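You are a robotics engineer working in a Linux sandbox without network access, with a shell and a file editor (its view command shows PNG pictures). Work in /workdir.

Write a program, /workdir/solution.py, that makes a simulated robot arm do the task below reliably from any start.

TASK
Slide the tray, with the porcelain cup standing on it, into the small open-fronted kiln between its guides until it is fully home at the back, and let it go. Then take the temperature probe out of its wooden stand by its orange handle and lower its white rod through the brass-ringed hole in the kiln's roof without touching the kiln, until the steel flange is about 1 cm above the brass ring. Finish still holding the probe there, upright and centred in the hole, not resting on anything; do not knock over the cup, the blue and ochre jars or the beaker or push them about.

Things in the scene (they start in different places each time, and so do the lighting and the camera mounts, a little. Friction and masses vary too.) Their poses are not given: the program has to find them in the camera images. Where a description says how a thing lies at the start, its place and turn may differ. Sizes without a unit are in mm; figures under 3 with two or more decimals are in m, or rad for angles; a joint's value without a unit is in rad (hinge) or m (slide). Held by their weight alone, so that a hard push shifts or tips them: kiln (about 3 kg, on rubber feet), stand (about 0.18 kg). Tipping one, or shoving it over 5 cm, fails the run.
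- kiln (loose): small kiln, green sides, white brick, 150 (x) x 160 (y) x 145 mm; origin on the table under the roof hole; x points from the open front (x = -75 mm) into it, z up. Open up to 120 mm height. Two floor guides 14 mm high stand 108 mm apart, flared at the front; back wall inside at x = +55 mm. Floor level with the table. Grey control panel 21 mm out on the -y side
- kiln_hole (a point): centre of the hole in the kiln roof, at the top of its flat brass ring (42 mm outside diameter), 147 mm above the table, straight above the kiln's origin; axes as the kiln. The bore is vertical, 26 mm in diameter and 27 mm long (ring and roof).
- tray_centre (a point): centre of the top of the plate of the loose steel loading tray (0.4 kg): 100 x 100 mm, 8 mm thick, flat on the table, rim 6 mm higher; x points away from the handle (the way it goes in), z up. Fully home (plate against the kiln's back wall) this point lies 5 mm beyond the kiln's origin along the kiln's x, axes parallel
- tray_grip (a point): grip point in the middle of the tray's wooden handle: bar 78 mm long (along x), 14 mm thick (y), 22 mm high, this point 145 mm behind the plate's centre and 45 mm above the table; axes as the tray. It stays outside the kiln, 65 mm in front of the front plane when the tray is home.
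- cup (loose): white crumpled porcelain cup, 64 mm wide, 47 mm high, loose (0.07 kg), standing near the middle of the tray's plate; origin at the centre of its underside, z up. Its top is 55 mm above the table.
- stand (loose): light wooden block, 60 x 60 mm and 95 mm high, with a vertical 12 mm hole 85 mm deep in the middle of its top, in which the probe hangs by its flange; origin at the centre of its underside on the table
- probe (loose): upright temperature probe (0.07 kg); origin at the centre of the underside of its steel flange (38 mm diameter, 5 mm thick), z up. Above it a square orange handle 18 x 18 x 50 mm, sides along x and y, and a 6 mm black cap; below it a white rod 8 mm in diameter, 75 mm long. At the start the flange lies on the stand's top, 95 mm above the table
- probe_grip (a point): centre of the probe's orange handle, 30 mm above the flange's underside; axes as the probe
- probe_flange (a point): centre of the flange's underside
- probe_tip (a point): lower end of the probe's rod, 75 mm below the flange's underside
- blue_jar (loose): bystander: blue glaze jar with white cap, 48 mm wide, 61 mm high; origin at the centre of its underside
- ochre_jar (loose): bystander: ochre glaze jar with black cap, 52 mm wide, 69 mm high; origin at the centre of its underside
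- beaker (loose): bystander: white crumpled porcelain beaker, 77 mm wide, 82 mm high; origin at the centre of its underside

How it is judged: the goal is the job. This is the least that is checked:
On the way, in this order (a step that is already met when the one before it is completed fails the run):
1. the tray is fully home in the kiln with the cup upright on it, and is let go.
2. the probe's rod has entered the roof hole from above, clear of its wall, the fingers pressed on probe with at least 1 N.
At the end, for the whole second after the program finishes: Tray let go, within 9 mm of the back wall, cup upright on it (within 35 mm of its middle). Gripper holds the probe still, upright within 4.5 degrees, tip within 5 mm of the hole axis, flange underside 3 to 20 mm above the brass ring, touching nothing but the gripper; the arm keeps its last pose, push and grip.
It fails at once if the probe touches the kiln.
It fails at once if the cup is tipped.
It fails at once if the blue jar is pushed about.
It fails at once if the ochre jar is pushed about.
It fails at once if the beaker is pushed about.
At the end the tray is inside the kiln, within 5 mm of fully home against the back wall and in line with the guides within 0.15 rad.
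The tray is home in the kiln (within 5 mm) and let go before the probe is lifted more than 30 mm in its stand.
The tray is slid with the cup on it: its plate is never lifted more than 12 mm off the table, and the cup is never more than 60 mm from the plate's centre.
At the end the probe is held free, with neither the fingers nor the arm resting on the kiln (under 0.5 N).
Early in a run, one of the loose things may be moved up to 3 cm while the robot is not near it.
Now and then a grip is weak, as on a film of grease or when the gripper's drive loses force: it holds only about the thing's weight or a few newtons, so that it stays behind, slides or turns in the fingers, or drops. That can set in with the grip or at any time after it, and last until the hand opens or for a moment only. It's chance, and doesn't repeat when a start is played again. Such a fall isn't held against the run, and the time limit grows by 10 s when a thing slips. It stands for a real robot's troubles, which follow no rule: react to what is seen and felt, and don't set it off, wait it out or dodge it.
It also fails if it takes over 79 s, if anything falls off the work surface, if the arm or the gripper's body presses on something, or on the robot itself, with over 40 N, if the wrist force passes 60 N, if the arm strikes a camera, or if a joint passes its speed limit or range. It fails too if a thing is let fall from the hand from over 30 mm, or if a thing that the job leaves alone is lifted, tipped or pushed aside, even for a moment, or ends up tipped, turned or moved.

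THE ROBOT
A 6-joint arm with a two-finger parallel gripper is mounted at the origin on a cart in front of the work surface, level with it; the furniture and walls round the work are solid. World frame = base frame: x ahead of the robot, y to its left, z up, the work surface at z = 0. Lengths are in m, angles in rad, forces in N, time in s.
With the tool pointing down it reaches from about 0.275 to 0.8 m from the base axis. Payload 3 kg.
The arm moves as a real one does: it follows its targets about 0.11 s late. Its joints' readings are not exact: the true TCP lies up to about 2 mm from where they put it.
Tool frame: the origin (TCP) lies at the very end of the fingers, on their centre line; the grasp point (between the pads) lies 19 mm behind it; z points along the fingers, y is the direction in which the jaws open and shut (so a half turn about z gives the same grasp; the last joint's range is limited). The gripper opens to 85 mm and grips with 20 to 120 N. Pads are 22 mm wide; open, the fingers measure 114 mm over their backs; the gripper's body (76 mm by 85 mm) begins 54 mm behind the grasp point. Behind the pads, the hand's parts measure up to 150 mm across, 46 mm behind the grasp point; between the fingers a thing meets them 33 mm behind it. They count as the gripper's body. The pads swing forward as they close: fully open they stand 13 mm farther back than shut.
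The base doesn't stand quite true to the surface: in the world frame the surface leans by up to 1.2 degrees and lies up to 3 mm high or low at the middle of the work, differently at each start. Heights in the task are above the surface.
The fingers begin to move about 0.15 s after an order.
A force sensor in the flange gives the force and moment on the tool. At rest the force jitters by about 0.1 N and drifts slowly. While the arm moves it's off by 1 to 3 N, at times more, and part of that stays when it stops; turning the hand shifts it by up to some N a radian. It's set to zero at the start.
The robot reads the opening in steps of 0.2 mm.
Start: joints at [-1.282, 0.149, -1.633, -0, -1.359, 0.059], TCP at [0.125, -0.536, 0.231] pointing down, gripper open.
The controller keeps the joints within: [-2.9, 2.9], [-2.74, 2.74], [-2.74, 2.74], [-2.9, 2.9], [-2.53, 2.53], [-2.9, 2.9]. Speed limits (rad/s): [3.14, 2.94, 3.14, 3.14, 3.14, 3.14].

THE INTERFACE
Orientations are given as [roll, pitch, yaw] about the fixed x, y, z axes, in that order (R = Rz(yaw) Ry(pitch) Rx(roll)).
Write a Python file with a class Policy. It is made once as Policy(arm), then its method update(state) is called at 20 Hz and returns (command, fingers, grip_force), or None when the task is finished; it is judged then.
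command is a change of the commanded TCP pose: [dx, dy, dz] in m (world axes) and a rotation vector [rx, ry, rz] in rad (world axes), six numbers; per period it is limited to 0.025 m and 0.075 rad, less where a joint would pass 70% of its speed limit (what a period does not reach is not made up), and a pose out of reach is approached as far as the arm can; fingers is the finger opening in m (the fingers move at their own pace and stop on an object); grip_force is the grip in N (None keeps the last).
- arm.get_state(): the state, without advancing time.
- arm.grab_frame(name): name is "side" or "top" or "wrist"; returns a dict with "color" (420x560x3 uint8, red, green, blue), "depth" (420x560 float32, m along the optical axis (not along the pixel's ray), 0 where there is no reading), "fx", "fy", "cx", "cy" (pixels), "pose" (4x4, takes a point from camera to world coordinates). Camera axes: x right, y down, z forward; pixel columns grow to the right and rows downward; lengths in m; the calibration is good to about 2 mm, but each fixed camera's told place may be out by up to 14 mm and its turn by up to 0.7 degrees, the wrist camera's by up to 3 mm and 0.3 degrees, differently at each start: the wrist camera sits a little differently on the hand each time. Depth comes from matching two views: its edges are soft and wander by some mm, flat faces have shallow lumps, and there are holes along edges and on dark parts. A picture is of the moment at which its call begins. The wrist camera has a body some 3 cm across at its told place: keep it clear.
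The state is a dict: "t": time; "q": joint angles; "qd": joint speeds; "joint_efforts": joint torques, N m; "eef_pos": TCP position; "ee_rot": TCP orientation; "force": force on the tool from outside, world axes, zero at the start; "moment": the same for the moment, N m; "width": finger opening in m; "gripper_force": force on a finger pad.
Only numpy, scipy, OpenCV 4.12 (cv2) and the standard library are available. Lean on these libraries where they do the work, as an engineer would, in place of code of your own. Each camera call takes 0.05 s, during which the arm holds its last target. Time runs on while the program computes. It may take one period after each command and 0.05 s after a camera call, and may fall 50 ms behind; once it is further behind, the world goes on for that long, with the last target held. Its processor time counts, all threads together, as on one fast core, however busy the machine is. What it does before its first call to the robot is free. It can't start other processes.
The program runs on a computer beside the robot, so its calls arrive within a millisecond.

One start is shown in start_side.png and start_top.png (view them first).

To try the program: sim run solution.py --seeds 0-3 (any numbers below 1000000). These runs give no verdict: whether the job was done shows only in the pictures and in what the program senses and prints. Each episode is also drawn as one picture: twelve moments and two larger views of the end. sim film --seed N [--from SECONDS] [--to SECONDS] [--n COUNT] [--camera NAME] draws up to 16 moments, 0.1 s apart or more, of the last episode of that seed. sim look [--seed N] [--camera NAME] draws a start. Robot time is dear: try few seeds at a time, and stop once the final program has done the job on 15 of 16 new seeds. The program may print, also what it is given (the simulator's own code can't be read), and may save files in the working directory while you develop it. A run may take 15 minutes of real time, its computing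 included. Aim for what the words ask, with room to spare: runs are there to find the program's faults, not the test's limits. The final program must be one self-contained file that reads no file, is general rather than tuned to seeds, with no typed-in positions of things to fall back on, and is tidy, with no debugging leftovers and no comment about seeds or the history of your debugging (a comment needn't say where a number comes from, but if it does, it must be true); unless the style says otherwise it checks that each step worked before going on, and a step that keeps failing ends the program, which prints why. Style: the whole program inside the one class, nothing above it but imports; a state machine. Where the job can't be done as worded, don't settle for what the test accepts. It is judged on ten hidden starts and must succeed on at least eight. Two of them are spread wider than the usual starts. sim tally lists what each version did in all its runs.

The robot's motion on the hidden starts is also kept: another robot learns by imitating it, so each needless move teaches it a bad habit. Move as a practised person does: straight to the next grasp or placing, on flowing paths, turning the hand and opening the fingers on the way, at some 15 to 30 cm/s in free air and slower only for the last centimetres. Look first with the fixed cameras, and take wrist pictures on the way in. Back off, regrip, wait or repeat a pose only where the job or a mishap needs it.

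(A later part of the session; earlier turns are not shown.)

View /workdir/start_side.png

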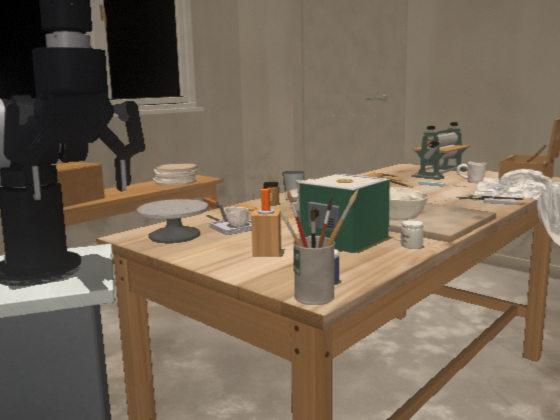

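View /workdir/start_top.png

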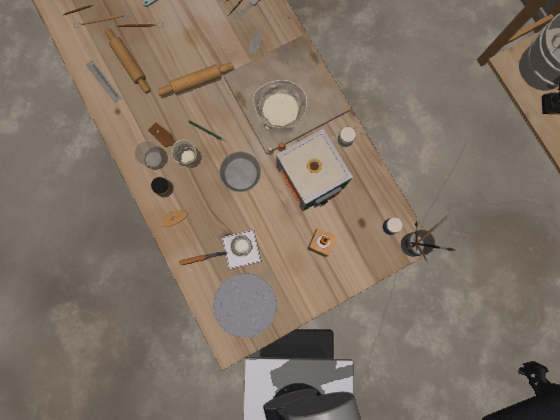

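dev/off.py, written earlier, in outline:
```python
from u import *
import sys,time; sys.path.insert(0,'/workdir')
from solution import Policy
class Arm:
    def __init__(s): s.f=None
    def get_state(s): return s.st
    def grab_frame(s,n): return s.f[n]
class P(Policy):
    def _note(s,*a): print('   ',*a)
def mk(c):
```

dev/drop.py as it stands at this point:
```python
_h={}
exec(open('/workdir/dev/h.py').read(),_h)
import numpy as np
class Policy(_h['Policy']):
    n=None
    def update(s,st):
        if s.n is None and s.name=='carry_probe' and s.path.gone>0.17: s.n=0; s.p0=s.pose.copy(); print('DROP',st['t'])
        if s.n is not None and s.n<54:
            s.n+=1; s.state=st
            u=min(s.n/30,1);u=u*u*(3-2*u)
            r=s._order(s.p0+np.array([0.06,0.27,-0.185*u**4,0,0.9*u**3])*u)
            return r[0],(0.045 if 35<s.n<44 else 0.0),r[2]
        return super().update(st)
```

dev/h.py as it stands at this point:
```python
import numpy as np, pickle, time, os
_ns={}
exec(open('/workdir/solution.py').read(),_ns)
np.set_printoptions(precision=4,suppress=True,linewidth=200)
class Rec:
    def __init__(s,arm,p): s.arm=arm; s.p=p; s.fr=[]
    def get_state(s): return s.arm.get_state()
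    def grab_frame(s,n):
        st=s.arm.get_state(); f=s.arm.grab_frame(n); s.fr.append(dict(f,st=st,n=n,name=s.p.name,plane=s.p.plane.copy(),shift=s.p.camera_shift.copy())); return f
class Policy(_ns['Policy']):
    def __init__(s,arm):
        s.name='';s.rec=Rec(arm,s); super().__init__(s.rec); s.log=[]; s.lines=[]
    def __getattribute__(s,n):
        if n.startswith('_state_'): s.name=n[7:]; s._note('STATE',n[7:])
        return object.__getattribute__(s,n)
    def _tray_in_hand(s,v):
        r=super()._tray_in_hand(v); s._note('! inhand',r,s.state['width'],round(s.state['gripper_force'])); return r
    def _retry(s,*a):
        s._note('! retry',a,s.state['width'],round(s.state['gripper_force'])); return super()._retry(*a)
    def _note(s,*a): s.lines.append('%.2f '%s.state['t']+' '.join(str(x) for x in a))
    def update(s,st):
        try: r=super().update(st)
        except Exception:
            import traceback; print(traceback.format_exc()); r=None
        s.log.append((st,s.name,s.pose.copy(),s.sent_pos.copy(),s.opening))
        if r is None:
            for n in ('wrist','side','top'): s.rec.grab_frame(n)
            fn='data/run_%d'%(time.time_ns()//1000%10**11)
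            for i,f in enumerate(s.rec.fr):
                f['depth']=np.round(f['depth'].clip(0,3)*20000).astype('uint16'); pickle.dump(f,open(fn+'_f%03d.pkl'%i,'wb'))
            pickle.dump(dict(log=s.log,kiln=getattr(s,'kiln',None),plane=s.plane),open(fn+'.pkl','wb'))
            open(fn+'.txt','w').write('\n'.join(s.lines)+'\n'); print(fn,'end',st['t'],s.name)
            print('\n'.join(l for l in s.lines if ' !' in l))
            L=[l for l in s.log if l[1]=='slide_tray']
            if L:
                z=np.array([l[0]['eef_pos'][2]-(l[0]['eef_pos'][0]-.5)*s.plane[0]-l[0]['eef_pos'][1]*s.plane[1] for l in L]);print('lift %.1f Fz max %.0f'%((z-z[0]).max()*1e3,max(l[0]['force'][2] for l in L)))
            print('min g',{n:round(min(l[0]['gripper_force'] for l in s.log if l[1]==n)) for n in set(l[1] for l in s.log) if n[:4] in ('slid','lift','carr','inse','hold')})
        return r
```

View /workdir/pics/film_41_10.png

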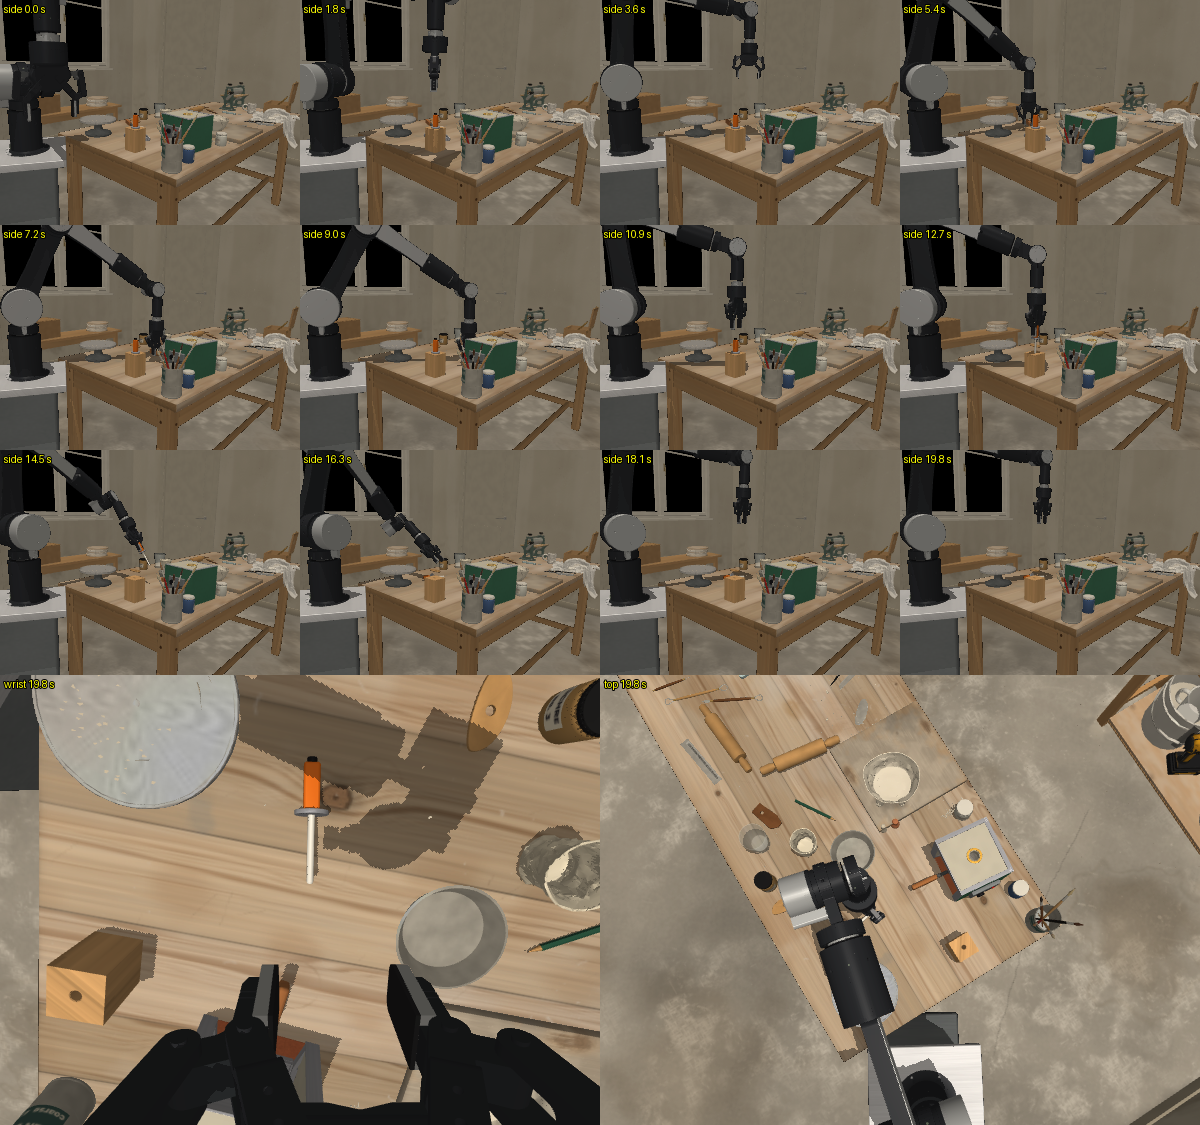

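```bash
cd /workdir/dev && cat > c4.py <<'E'
from off import *
import itertools
d=load([r for r in runs() if '62360' in r][0])
V=[v for p,v in views(d,lambda f:f['name']=='find_probe')]
p=mk({'st':d['fr'][0]['st']})
for v in V:
    l=p._measure_lying_probe(v);print(v.t,l)
    orange = (view:=v).redness > 0.15
    for pts in p._blobs(v,orange&(v.points[...,2]>.008)&(v.points[...,2]<.2),200): print(len(pts),p._fit_bar(pts,0.),np.median(pts[:,2]))
p.lying=l
for lean in (.8,.6,.45):
    q=p._lying_grasp(lean);print(q)
    print(p._apply(p._matrix(q),np.array(list(itertools.product((-0.011, 0.011), (-0.035, 0.035), (-0.005, -0.03))))))
E
python3 c4.py
```

```text
18.3083 [ 0.4662  0.2121 -0.8792  0.0128  0.    ]
739 (array([ 0.4662,  0.2121, -0.8792]), array([0.0476, 0.019 ])) 0.020609453
[ 0.4675  0.2106  0.0109 -0.8792 -0.8   ]
[[0.4873 0.2416 0.0065]
 [0.4759 0.2554 0.0239]
 [0.4334 0.1969 0.0065]
 [0.4219 0.2108 0.0239]
 [0.4971 0.2298 0.0223]
 [0.4856 0.2436 0.0397]
 [0.4432 0.1851 0.0223]
 [0.4317 0.1989 0.0397]]
[ 0.4678  0.2102  0.0092 -0.8792 -0.6   ]
[[0.4872 0.2417 0.0071]
 [0.4782 0.2526 0.0278]
 [0.4333 0.1971 0.0071]
 [0.4243 0.2079 0.0278]
 [0.4988 0.2277 0.0195]
 [0.4898 0.2386 0.0402]
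 [0.4449 0.1831 0.0195]
 [0.4359 0.194  0.0402]]
[ 0.4678  0.2103  0.0078 -0.8792 -0.45  ]
[[0.4871 0.2419 0.0075]
 [0.4801 0.2503 0.03  ]
 [0.4331 0.1972 0.0075]
 [0.4262 0.2056 0.03  ]
 [0.4997 0.2266 0.0171]
 [0.4928 0.235  0.0396]
 [0.4458 0.182  0.0171]
 [0.4388 0.1904 0.0396]]
```

```bash
cd /workdir/dev && cat > c5.py <<'E'
from off import *
import itertools
d=load([r for r in runs() if '62360' in r][0])
class A:
    i=0
    def get_state(s): return d['fr'][s.i]['st']
    def grab_frame(s,n): s.i+=1; assert d['fr'][s.i-1]['n']==n; return d['fr'][s.i-1]
p=Policy(A())
for l in d['log']:
    p.update(l[0])
    if p.heights is not None: break
print(p.tray,p.first.own)
p.stand=p.probe;p.lying=np.array([ 0.4662,0.2121,-0.8792,0.0128,0.])
im=hm(p.heights[::-1,::-1],0,.12)[20:200,140:330];im=cv2.resize(im,None,fx=5,fy=5,interpolation=0)
for lean in (.8,.6,.45):
    pose=p._lying_grasp(lean)
    fingers = itertools.product((-0.011, 0.011), (-0.035, 0.035), (-0.005, -0.03))
    body = itertools.product((-0.038, 0, 0.038), (-0.06, -0.02, 0.02, 0.06), np.arange(-0.07, -0.3, -0.03))
    P= p._apply(p._matrix(pose), np.array([*fingers, *body, p.mount[:3, 3] + [0.02, 0, 0]]))
    t=p._read_map(cv2.dilate(p.heights, np.ones((7, 7), np.uint8)),P[:,0],P[:,1]);print(np.c_[P,t][P[:,2]<=t])
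    for q in P[P[:,2]<=t]: cv2.circle(im,(int((499-(q[1]+1)/.004-140)*5),int((499-(q[0]+1)/.004-20)*5)),4,(255,255,255),-1)
cv2.imwrite('../m.png',im)
E
python3 c5.py
```

View /workdir/m.png

```text
[ 0.4726  0.042  -1.5208] (array([ 0.6529, -0.1182,  5.1216]), array([ 0.4718,  0.046 , -1.5359]))
[[0.3723 0.2314 0.0324 0.0808]
 [0.3586 0.248  0.0533 0.0804]
 [0.3892 0.211  0.0597 0.08  ]
 [0.3755 0.2276 0.0806 0.0808]]
[[0.3763 0.2265 0.0455 0.0809]
 [0.3655 0.2396 0.0703 0.0804]
 [0.3963 0.2024 0.067  0.0801]]
[[0.3803 0.2218 0.0543 0.0811]
 [0.4021 0.1954 0.0708 0.0801]]
```

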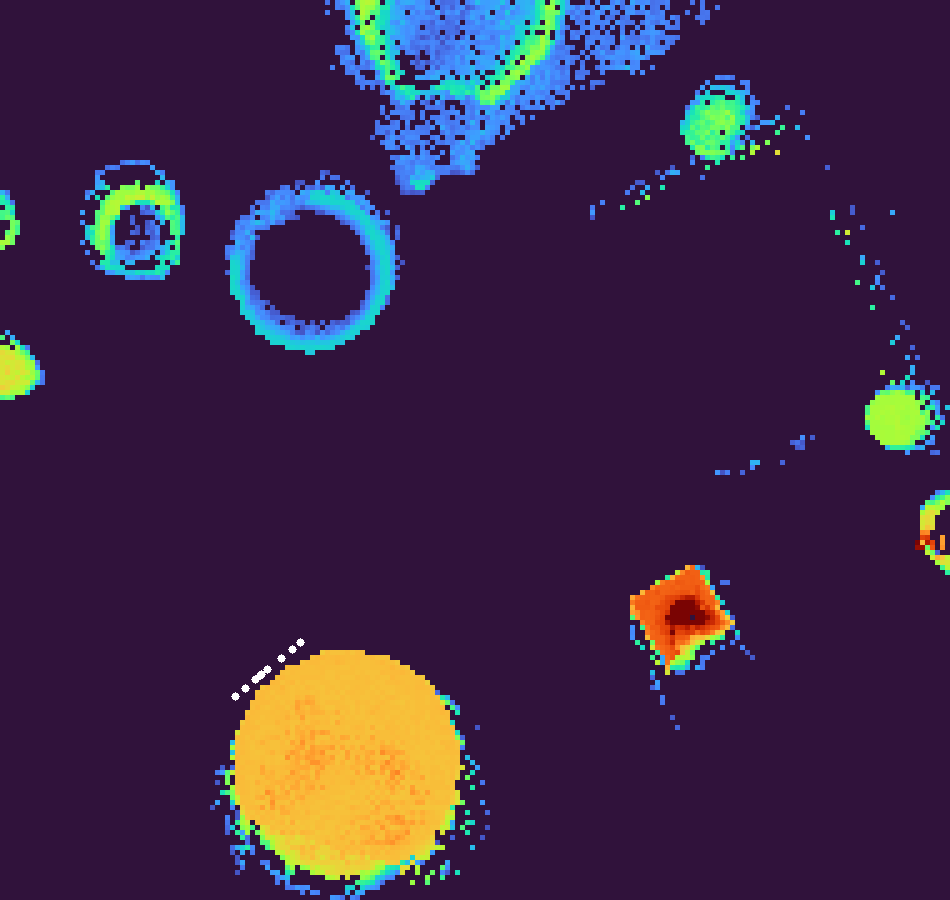

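```bash
cd /workdir && python3 - <<'E'
s=open('solution.py').read()
a='''        body = itertools.product((-0.038, 0, 0.038), (-0.06, -0.02, 0.02, 0.06), np.arange(-0.07, -0.3, -0.03))
        points = self._apply(self._matrix(pose), np.array([*fingers, *body, self.mount[:3, 3] + [0.02, 0, 0]]))
        clutter = cv2.dilate(self.heights, np.ones((7, 7), np.uint8))
'''
b='''        knuckles = itertools.product((-0.02, 0.02), (-0.065, 0.065), (-0.05, -0.08))
        body = itertools.product((-0.038, 0, 0.038), (-0.043, 0, 0.043), np.arange(-0.07, -0.3, -0.03))
        camera = self.mount[:3, 3] + [0.02, 0, 0]
        points = self._apply(self._matrix(pose), np.array([*fingers, *knuckles, *body, camera]))
        clutter = cv2.dilate(self.heights, cv2.getStructuringElement(cv2.MORPH_ELLIPSE, (7, 7)))
'''
assert a in s
open('solution.py','w').write(s.replace(a,b))
E
sim run dev/drop.py --seeds 10 | grep -v inhand
```

```text
seed 10: ran (30.62 s, 0.12 s of it while the program computed)
  peaks (forces smoothed over 0.04 s; joint_speed as a share of its limit): {'wrist_N': 20.18, 'joint_speed': 0.59}
  printed:
    DROP 13.2167
    15.9 s: the probe fell out of the fingers; trying again.
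    Done at 29.1 s: flange 10.6 mm above the ring, tip 0.6 mm off the axis, tilt 0.0 deg.
    data/run_19301138413 end 29.1167 hold_probe
    15.92 ! retry ('find_probe', 'the probe fell out of the fingers') 0.0 0
    lift 0.0 Fz max 14
    min g {'hold_probe': 121, 'insert_probe': 121, 'carry_probe': 16, 'lift_probe': 59, 'slide_tray': 88}
seed 10 drawn, picture: /workdir/pics/film_42_10.png
1 run
```

View /workdir/pics/film_42_10.png

```bash
cd /workdir && sim tally | tail -4; sim run solution.py --seeds 200-203
```

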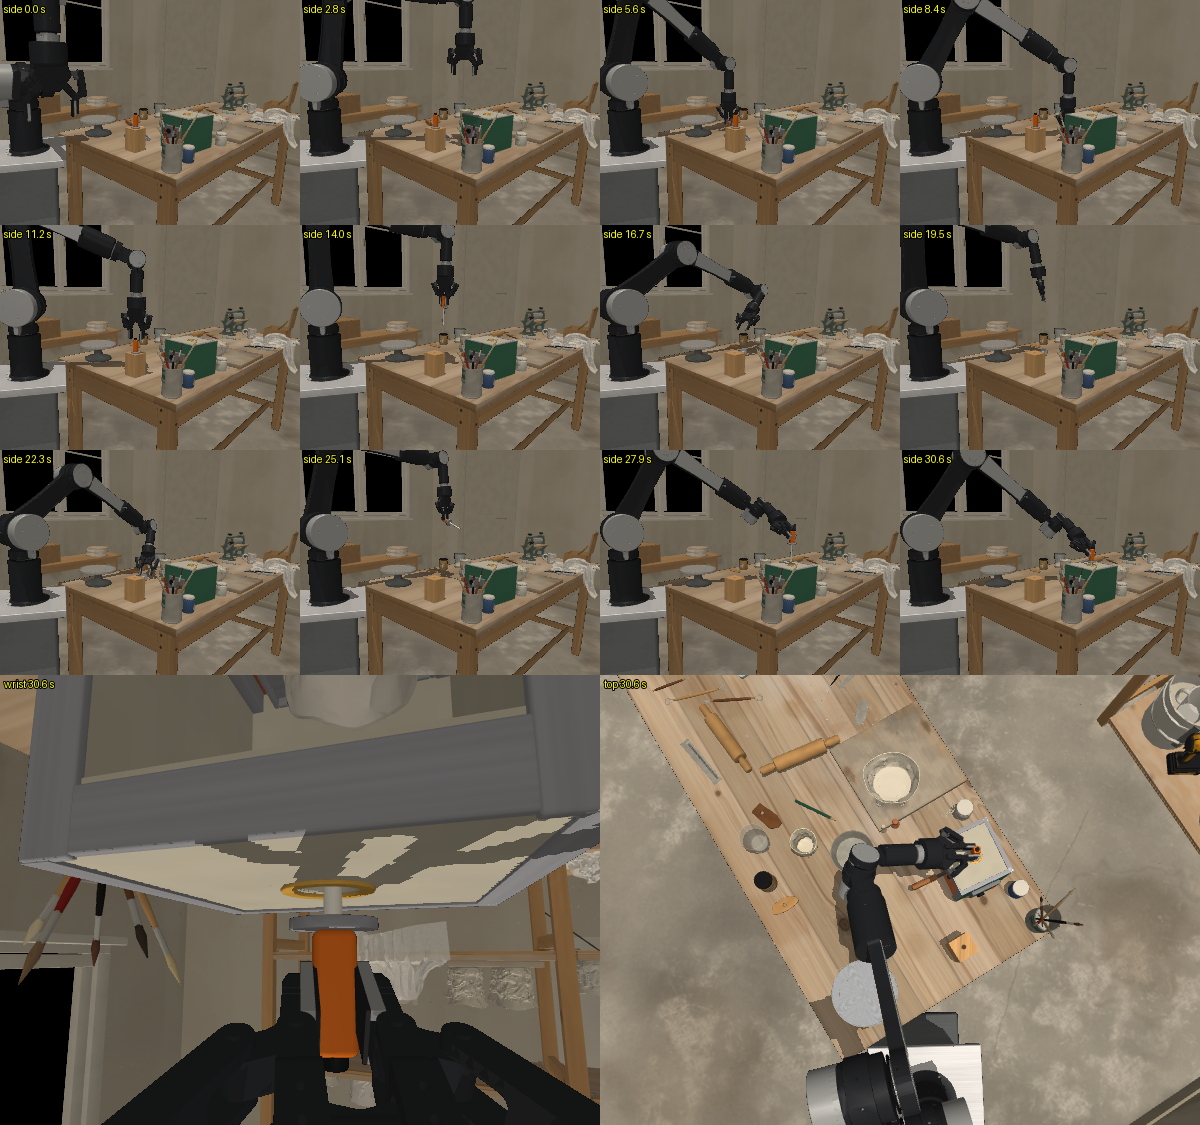

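```text
version 10, dev/drop.py: 3 runs, on seeds 10; peak wrist force 20 N, highest fall 35 mm, largest shift of a thing to be left alone 0 mm
version 11, solution.py: 7 runs, on seeds 100-106; peak wrist force 21 N, highest fall 0 mm, largest shift of a thing to be left alone 0 mm
version 12, dev/h.py: 1 runs, on seeds 103; peak wrist force 18 N, highest fall 0 mm, largest shift of a thing to be left alone 0 mm
The program as it stands hasn't run.
seed 200: ran (18.29 s, 0.09 s of it while the program computed)
  peaks (forces smoothed over 0.04 s; joint_speed as a share of its limit): {'wrist_N': 18.0, 'joint_speed': 0.31}
  printed:
    Done at 16.9 s: flange 10.5 mm above the ring, tip 0.2 mm off the axis, tilt 0.1 deg.
seed 201: ran (17.26 s, 0.11 s of it while the program computed)
  peaks (forces smoothed over 0.04 s; joint_speed as a share of its limit): {'wrist_N': 13.57, 'joint_speed': 0.26}
  printed:
    Done at 15.9 s: flange 10.5 mm above the ring, tip 0.6 mm off the axis, tilt 0.1 deg.
seed 202: ran (17.0 s, 0.1 s of it while the program computed)
  peaks (forces smoothed over 0.04 s; joint_speed as a share of its limit): {'wrist_N': 18.45, 'joint_speed': 0.29}
  printed:
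    Done at 15.7 s: flange 10.4 mm above the ring, tip 0.2 mm off the axis, tilt 0.0 deg.
seed 203: ran (18.15 s, 0.1 s of it while the program computed)
  peaks (forces smoothed over 0.04 s; joint_speed as a share of its limit): {'wrist_N': 16.88, 'joint_speed': 0.33}
  printed:
    Done at 16.8 s: flange 10.6 mm above the ring, tip 0.9 mm off the axis, tilt 0.1 deg.
seed 200 drawn, picture: /workdir/pics/film_46_200.png
seed 201 drawn, picture: /workdir/pics/film_46_201.png
seed 202 drawn, picture: /workdir/pics/film_46_202.png
seed 203 drawn, picture: /workdir/pics/film_46_203.png
4 run
```

```bash
cd /workdir && cat > dev/mont.py <<'E'
import sys,subprocess,glob,os,cv2,numpy as np
rows=[]
for a in sys.argv[1:]:
    s,t=a.split(':');t=float(t)
    f=max(glob.glob(f'/workdir/pics/film_*_{s}.png'),key=os.path.getmtime)
    out=subprocess.run(f'sim film --seed {s} --from {t-6.5:.1f} --to {t-5.6:.1f} --n 4 --camera wrist',shell=True,capture_output=True,text=True).stdout
    w=cv2.imread(out.split()[-1]);e=cv2.imread(f)[675:]
    rows.append(np.hstack([cv2.resize(i,(round(i.shape[1]*330/i.shape[0]),330),interpolation=cv2.INTER_AREA) for i in (w,e)]))
cv2.imwrite('/workdir/m.png',np.vstack(rows));print(w.shape)
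E
python3 dev/mont.py 200:16.9 201:15.9 202:15.7 203:16.8
```

View /workdir/m.png

```text
(900, 1200, 3)
```

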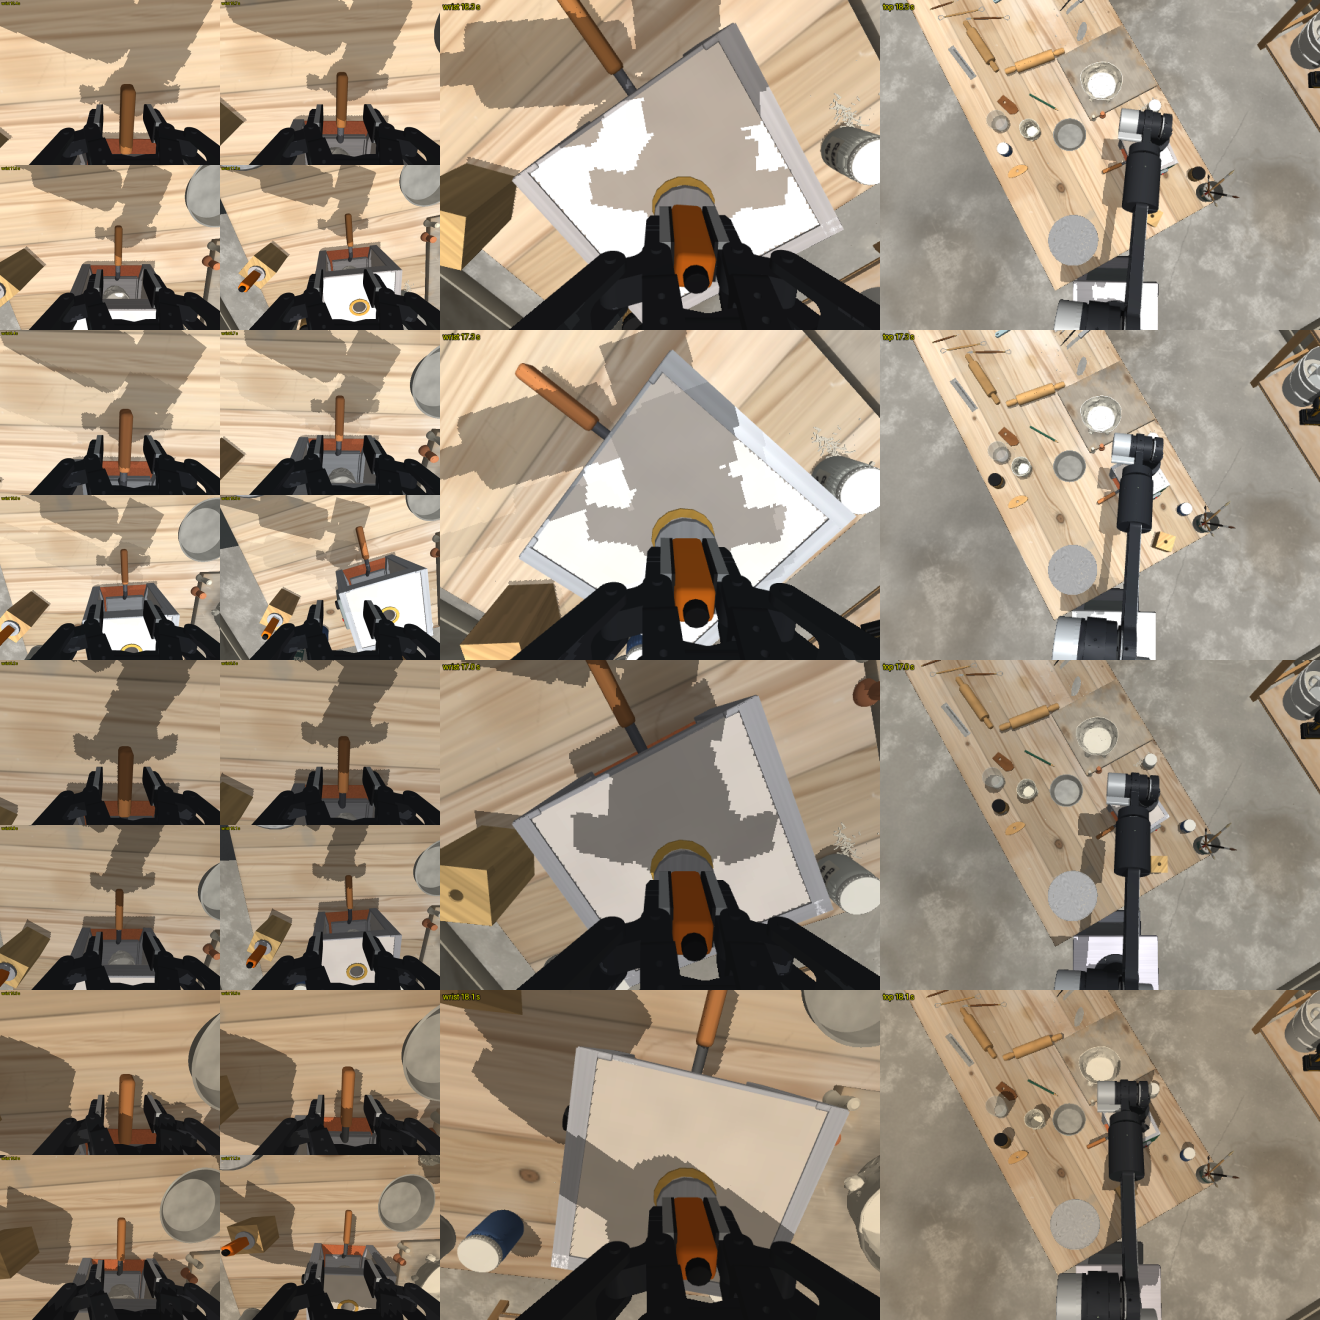

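```bash
cd /workdir && sim run solution.py --seeds 204-207
```

```text
seed 204: ran (17.52 s, 0.12 s of it while the program computed)
  peaks (forces smoothed over 0.04 s; joint_speed as a share of its limit): {'wrist_N': 19.48, 'joint_speed': 0.27}
  printed:
    Done at 16.2 s: flange 10.5 mm above the ring, tip 0.8 mm off the axis, tilt 0.1 deg.
seed 205: ran (16.97 s, 0.12 s of it while the program computed)
  peaks (forces smoothed over 0.04 s; joint_speed as a share of its limit): {'wrist_N': 18.83, 'joint_speed': 0.35}
  printed:
    Done at 15.6 s: flange 10.5 mm above the ring, tip 0.1 mm off the axis, tilt 0.1 deg.
seed 206: ran (18.28 s, 0.08 s of it while the program computed)
  peaks (forces smoothed over 0.04 s; joint_speed as a share of its limit): {'wrist_N': 13.61, 'joint_speed': 0.29}
  printed:
    Done at 16.9 s: flange 10.7 mm above the ring, tip 0.3 mm off the axis, tilt 0.0 deg.
seed 207: ran (19.07 s, 0.12 s of it while the program computed)
  peaks (forces smoothed over 0.04 s; joint_speed as a share of its limit): {'wrist_N': 24.76, 'joint_speed': 0.32}
  printed:
    Done at 17.7 s: flange 10.7 mm above the ring, tip 1.1 mm off the axis, tilt 0.1 deg.
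seed 204 drawn, picture: /workdir/pics/film_50_204.png
seed 205 drawn, picture: /workdir/pics/film_50_205.png
seed 206 drawn, picture: /workdir/pics/film_50_206.png
seed 207 drawn, picture: /workdir/pics/film_50_207.png
4 run
```

```bash
cd /workdir && python3 dev/mont.py 204:16.2 205:15.6 206:16.9 207:17.7
```

View /workdir/m.png

```text
(900, 1200, 3)
```

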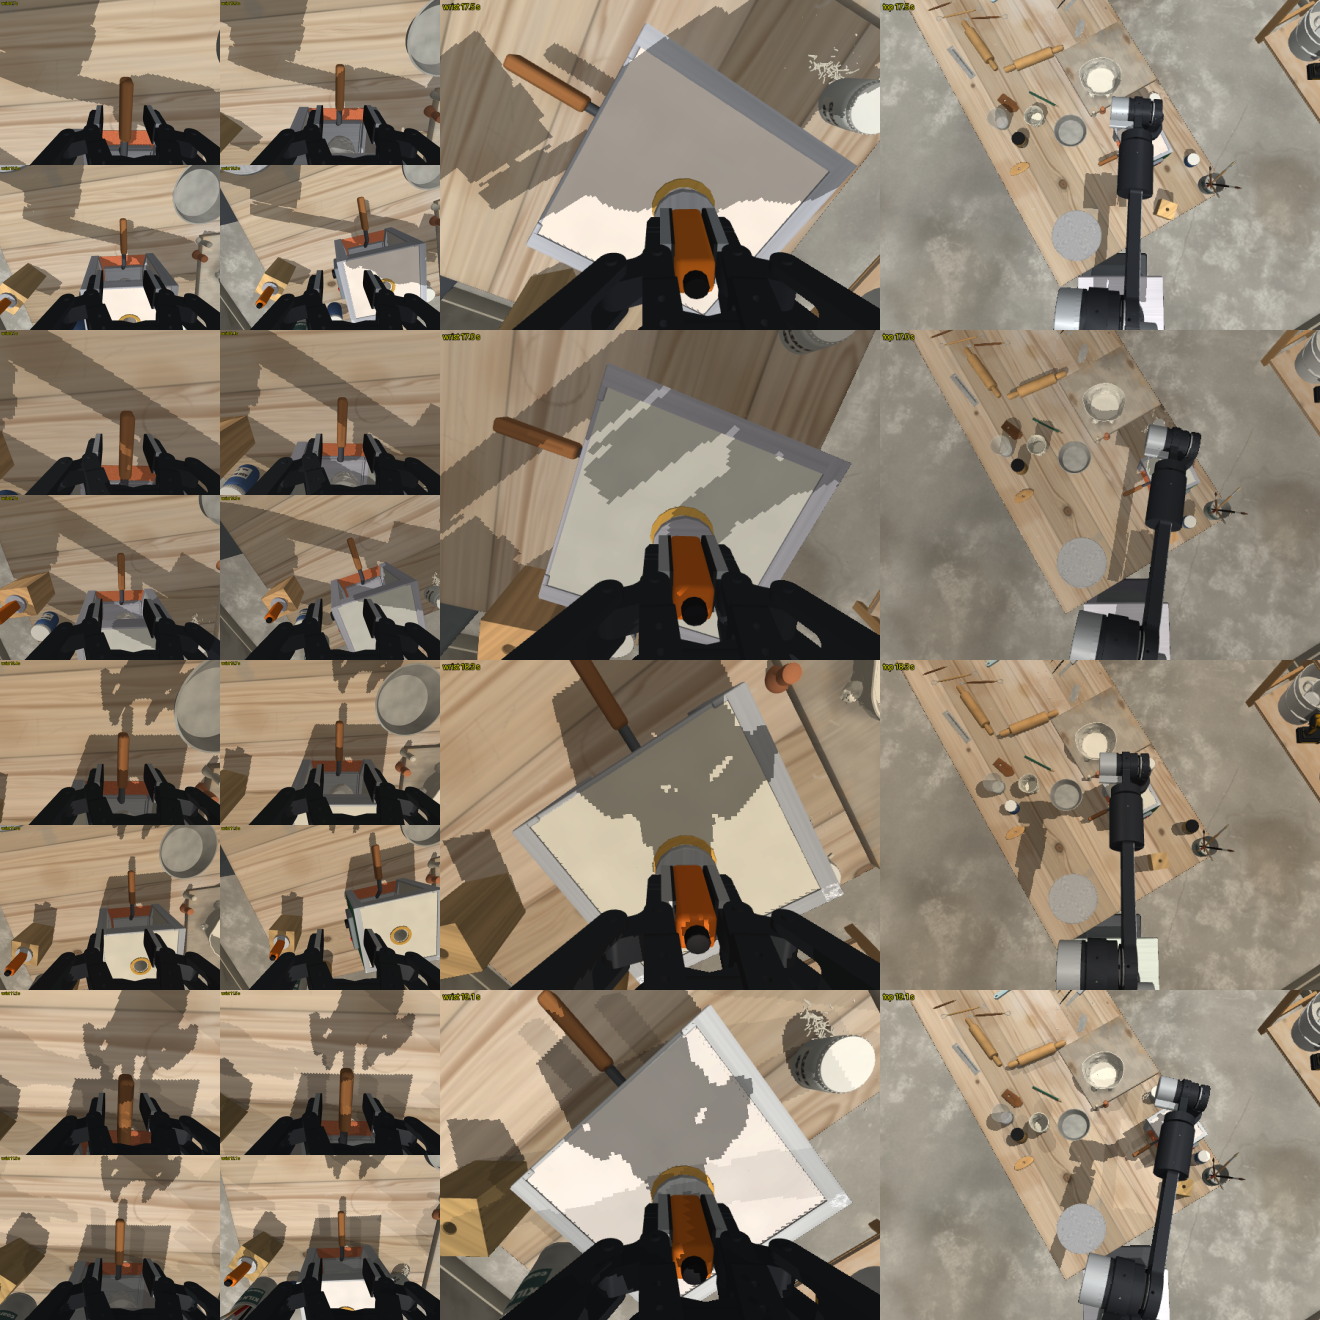

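```bash
cd /workdir && sim run solution.py --seeds 208-211
```

```text
seed 208: ran (17.55 s, 0.1 s of it while the program computed)
  peaks (forces smoothed over 0.04 s; joint_speed as a share of its limit): {'wrist_N': 19.91, 'joint_speed': 0.3}
  printed:
    Done at 16.2 s: flange 10.7 mm above the ring, tip 0.6 mm off the axis, tilt 0.1 deg.
seed 209: ran (16.3 s, 0.1 s of it while the program computed)
  peaks (forces smoothed over 0.04 s; joint_speed as a share of its limit): {'wrist_N': 15.06, 'joint_speed': 0.26}
  printed:
    Done at 14.9 s: flange 10.7 mm above the ring, tip 0.4 mm off the axis, tilt 0.0 deg.
seed 210: ran (17.38 s, 0.08 s of it while the program computed)
  peaks (forces smoothed over 0.04 s; joint_speed as a share of its limit): {'wrist_N': 15.55, 'joint_speed': 0.33}
  printed:
    Done at 16.0 s: flange 10.7 mm above the ring, tip 0.7 mm off the axis, tilt 0.1 deg.
seed 211: ran (16.92 s, 0.07 s of it while the program computed)
  peaks (forces smoothed over 0.04 s; joint_speed as a share of its limit): {'wrist_N': 21.18, 'joint_speed': 0.31}
  printed:
    Done at 15.6 s: flange 10.6 mm above the ring, tip 0.8 mm off the axis, tilt 0.0 deg.
seed 208 drawn, picture: /workdir/pics/film_54_208.png
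seed 209 drawn, picture: /workdir/pics/film_54_209.png
seed 210 drawn, picture: /workdir/pics/film_54_210.png
seed 211 drawn, picture: /workdir/pics/film_54_211.png
4 run
```

```bash
cd /workdir && python3 dev/mont.py 208:16.2 209:14.9 210:16.0 211:15.6
```

View /workdir/m.png

```text
(900, 1200, 3)
```

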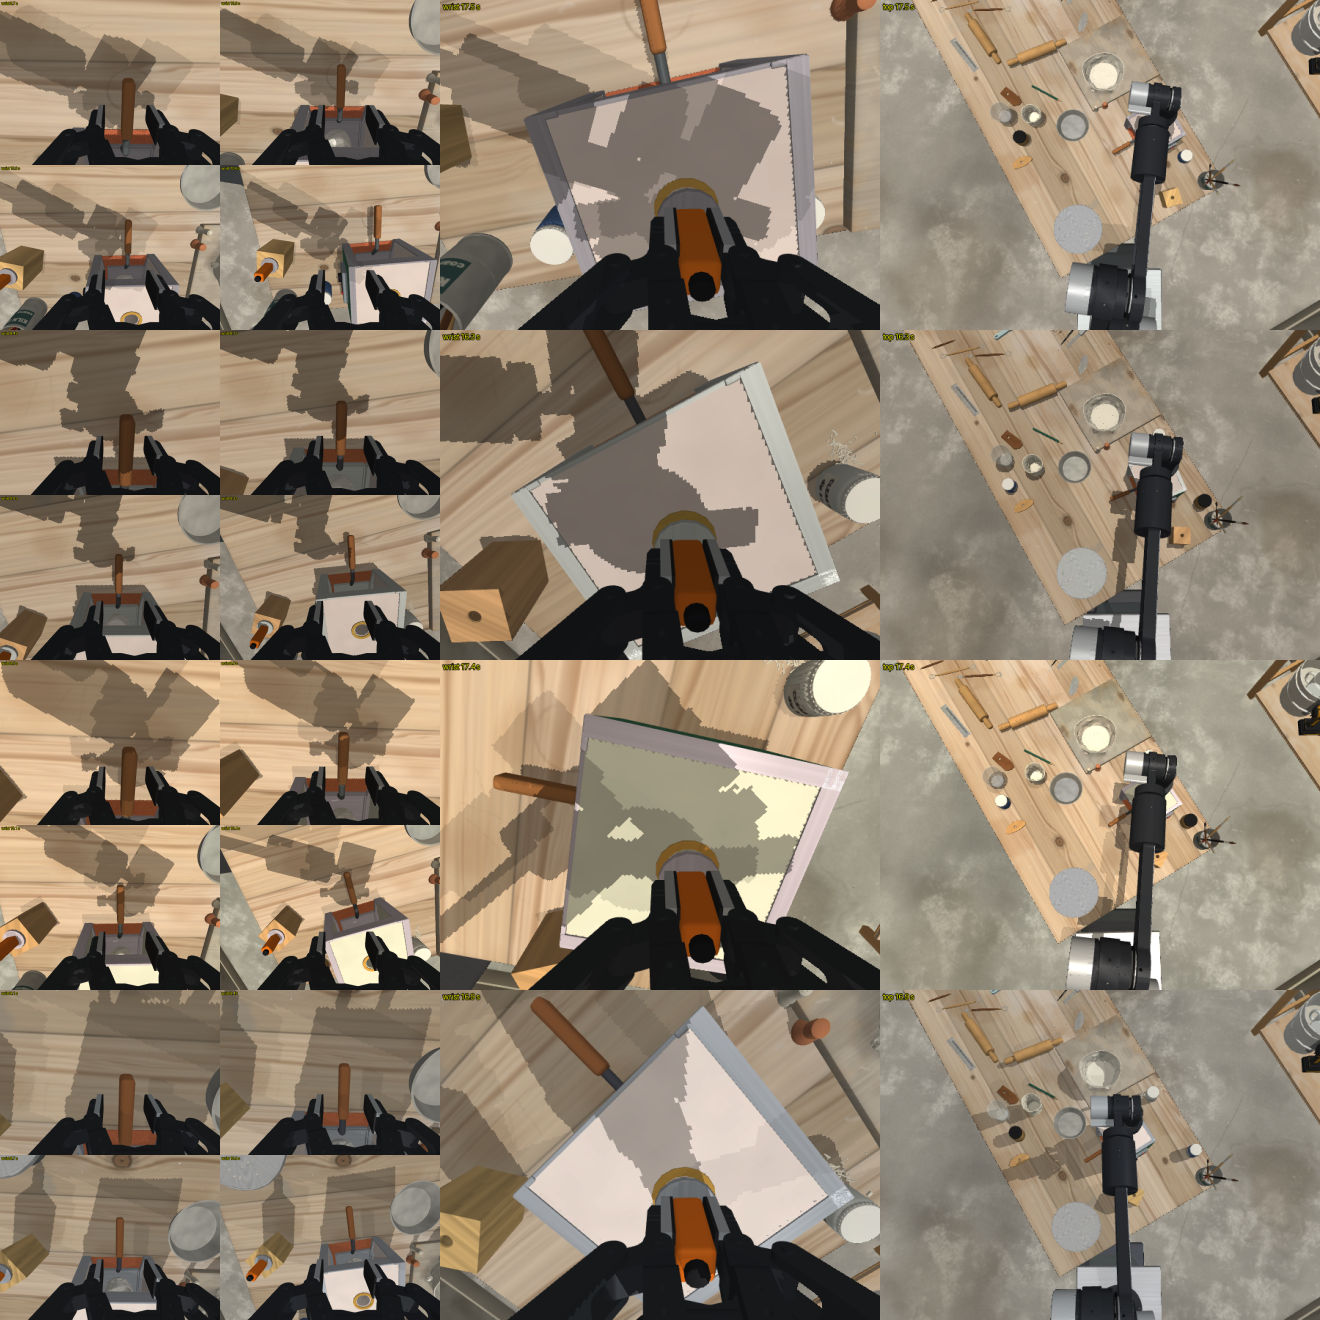

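```bash
cd /workdir && sim run solution.py --seeds 212-215
```

```text
seed 212: ran (18.02 s, 0.12 s of it while the program computed)
  peaks (forces smoothed over 0.04 s; joint_speed as a share of its limit): {'wrist_N': 11.5, 'joint_speed': 0.35}
  printed:
    Done at 16.7 s: flange 10.7 mm above the ring, tip 0.3 mm off the axis, tilt 0.1 deg.
seed 213: ran (17.82 s, 0.12 s of it while the program computed)
  peaks (forces smoothed over 0.04 s; joint_speed as a share of its limit): {'wrist_N': 17.29, 'joint_speed': 0.31}
  printed:
    Done at 16.5 s: flange 10.5 mm above the ring, tip 0.2 mm off the axis, tilt 0.0 deg.
seed 214: ran (19.92 s, 0.12 s of it while the program computed)
  peaks (forces smoothed over 0.04 s; joint_speed as a share of its limit): {'wrist_N': 14.97, 'joint_speed': 0.31}
  printed:
    11.7 s: the grip on the probe gave way; trying again.
    13.6 s: the grip on the probe gave way; trying again.
    Done at 18.6 s: flange 10.7 mm above the ring, tip 0.2 mm off the axis, tilt 0.0 deg.
seed 215: ran (17.44 s, 0.14 s of it while the program computed)
  peaks (forces smoothed over 0.04 s; joint_speed as a share of its limit): {'wrist_N': 21.81, 'joint_speed': 0.35}
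  printed:
    Done at 16.1 s: flange 10.6 mm above the ring, tip 0.8 mm off the axis, tilt 0.0 deg.
seed 212 drawn, picture: /workdir/pics/film_58_212.png
seed 213 drawn, picture: /workdir/pics/film_58_213.png
seed 214 drawn, picture: /workdir/pics/film_58_214.png
seed 215 drawn, picture: /workdir/pics/film_58_215.png
4 run
```

```bash
cd /workdir && python3 dev/mont.py 212:16.7 213:16.5 214:15.7 215:16.1; cp $(sim film --seed 214 --from 11.0 --to 15.5 --n 16 --camera wrist | awk '{print $NF}') m2.png
```

View /workdir/m.png

View /workdir/m2.png

```text
(900, 1200, 3)
```

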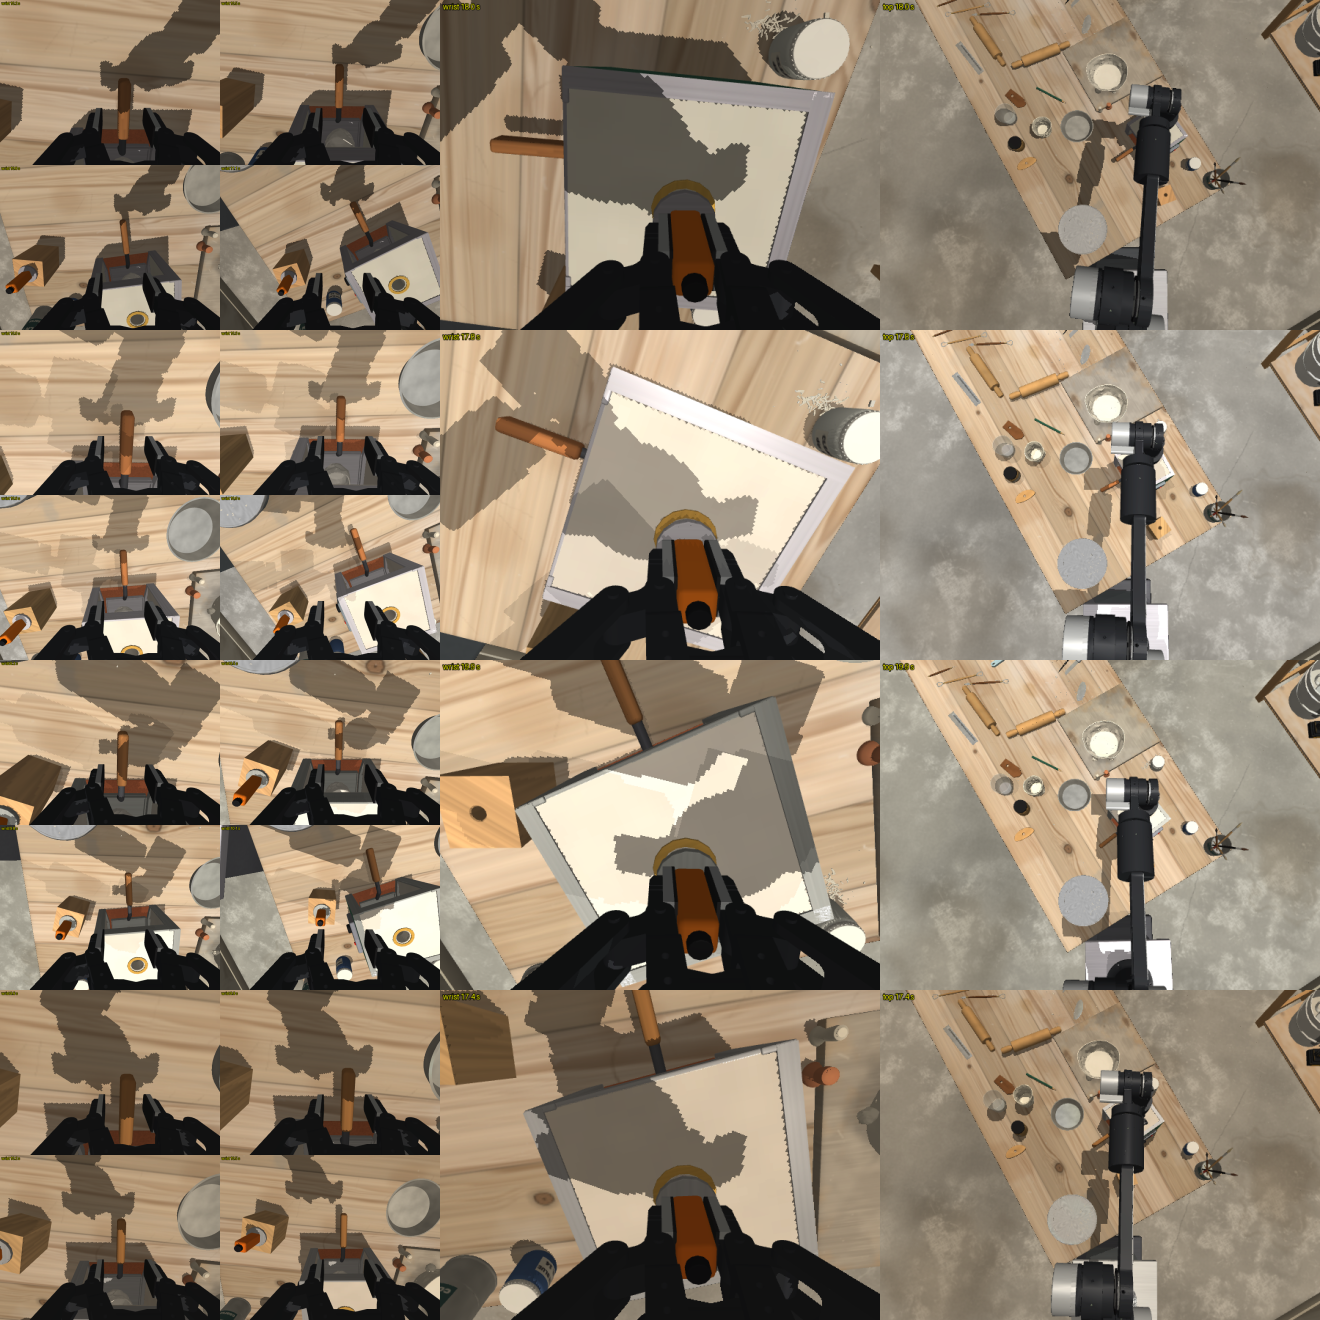

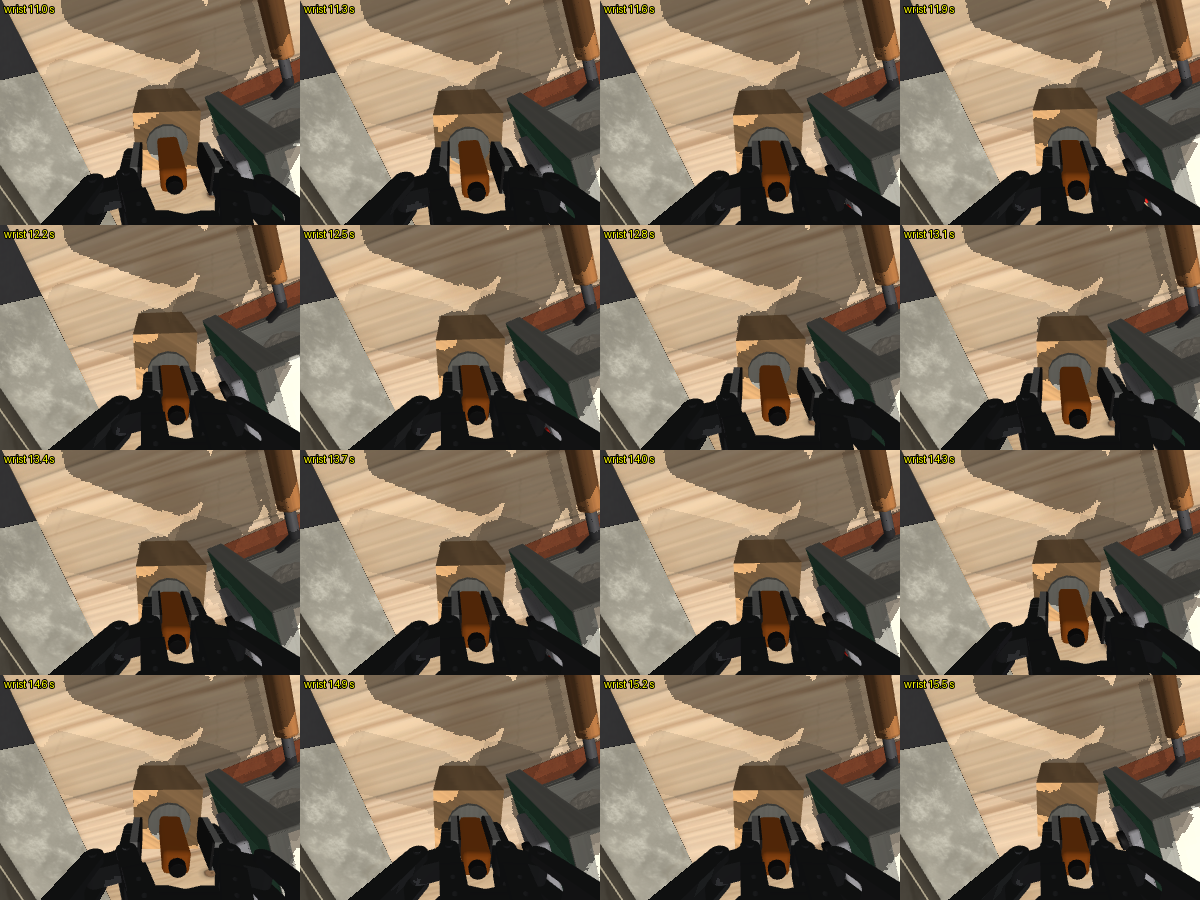

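```bash
cd /workdir && python3 - <<'E'
s=open('dev/h.py').read()
s=s.replace("    def _retry(","""    def _probe_in_hand(s,v):
        r=super()._probe_in_hand(v); s._note('! probe',s.name,r,s.state['width'],round(s.state['gripper_force'])); return r
    def _retry(""")
open('dev/h.py','w').write(s)
E
sim run dev/h.py --seeds 214 | grep -v inhand
```

```text
seed 214: ran (16.39 s, 0.09 s of it while the program computed)
  peaks (forces smoothed over 0.04 s; joint_speed as a share of its limit): {'wrist_N': 15.01, 'joint_speed': 0.32}
  printed:
    Done at 14.9 s: flange 10.6 mm above the ring, tip 0.2 mm off the axis, tilt 0.2 deg.
    data/run_19993449644 end 14.8917 hold_probe
    11.49 ! probe grip_probe [ 0.0001  0.      0.0119 -0.0096] 0.017484 60
    11.74 ! probe lift_probe [-0.0001 -0.      0.0119 -0.0114] 0.017484 58
    11.94 ! probe lift_probe [-0.0002 -0.      0.0118 -0.015 ] 0.017484 59
    12.14 ! probe carry_probe [ 0.0003  0.      0.0119 -0.0009] 0.017484 59
    12.34 ! probe carry_probe [-0.      0.0001  0.0119 -0.0116] 0.017484 59
    12.54 ! probe carry_probe [0.0005 0.     0.0121 0.0078] 0.017484 59
    12.74 ! probe carry_probe [ 0.0001  0.      0.012  -0.0069] 0.017484 59
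    12.94 ! probe carry_probe [0.0005 0.     0.012  0.0023] 0.017484 59
    13.14 ! probe carry_probe [-0.      0.0001  0.0119 -0.0081] 0.017484 59
    13.34 ! probe carry_probe [ 0.0002  0.0001  0.0121 -0.0007] 0.017484 59
    13.54 ! probe carry_probe [ 0.0001 -0.      0.012  -0.0062] 0.017484 59
    13.74 ! probe insert_probe [-0.0001 -0.      0.0118 -0.0128] 0.017484 59
    13.94 ! probe insert_probe [ 0.     -0.      0.0118 -0.0066] 0.017484 59
    14.14 ! probe insert_probe [0.0002 0.     0.012  0.0006] 0.017484 59
    14.34 ! probe insert_probe [ 0.0002 -0.      0.012  -0.0025] 0.017484 59
    14.54 ! probe insert_probe [0.0003 0.     0.0121 0.    ] 0.017484 59
    14.89 ! probe hold_probe [0.0003 0.     0.012  0.0006] 0.017484 59
    lift 1.3 Fz max 17
    min g {'slide_tray': 88, 'carry_probe': 59, 'hold_probe': 59, 'lift_probe': 58, 'insert_probe': 59}
seed 214 drawn, picture: /workdir/pics/film_59_214.png
1 run
```

```bash
cd /workdir && sim tally | tail -6; grep -nE "seed|debug|open\(|pickle|TODO" solution.py; awk 'length>120' solution.py | wc -l; grep -nE "^[^ ]" solution.py; grep -n "#" solution.py | grep -v -- "-----"; python3 -m pyflakes solution.py 2>&1 | head -3; wc -l solution.py
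```

```text
version 9, dev/drop.py: 1 runs, on seeds 10; peak wrist force 18 N, highest fall 13 mm, largest shift of a thing to be left alone 0 mm
version 10, dev/drop.py: 3 runs, on seeds 10; peak wrist force 20 N, highest fall 35 mm, largest shift of a thing to be left alone 0 mm
version 11, solution.py: 7 runs, on seeds 100-106; peak wrist force 21 N, highest fall 0 mm, largest shift of a thing to be left alone 0 mm
version 12, dev/h.py: 1 runs, on seeds 103; peak wrist force 18 N, highest fall 0 mm, largest shift of a thing to be left alone 0 mm
version 13, solution.py as it stands: 16 runs, on seeds 200-215; peak wrist force 25 N, highest fall 1 mm, largest shift of a thing to be left alone 0 mm
version 14, dev/h.py: 1 runs, on seeds 214; peak wrist force 15 N, highest fall 0 mm, largest shift of a thing to be left alone 0 mm
0
1:import itertools
2:from types import SimpleNamespace
4:import cv2
5:import numpy as np
6:from scipy import ndimage
7:from scipy.interpolate import BSpline
8:from scipy.optimize import least_squares
9:from scipy.spatial.transform import Rotation
12:class Policy:
26:    # Hand
30:    # Kiln
35:    # Tray
42:    # Probe
48:    # Motion
56:    # Obstacle map
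64:        # What is known of the scene
68:        # Cameras
72:        # Orders
184:            # Yield to the table and the guides, and never lift the tray.
489:                # The wrist camera saw it before or after the move; the tray's sightings tell which.
554:            ends = swept[:, [0, -5, -3]]  # two opposite corners and the handle's end
586:        # Brake ahead of bends and of the end.
593:        # A picture costs a period; the orders before and after it each make up half.
1061 solution.py
```

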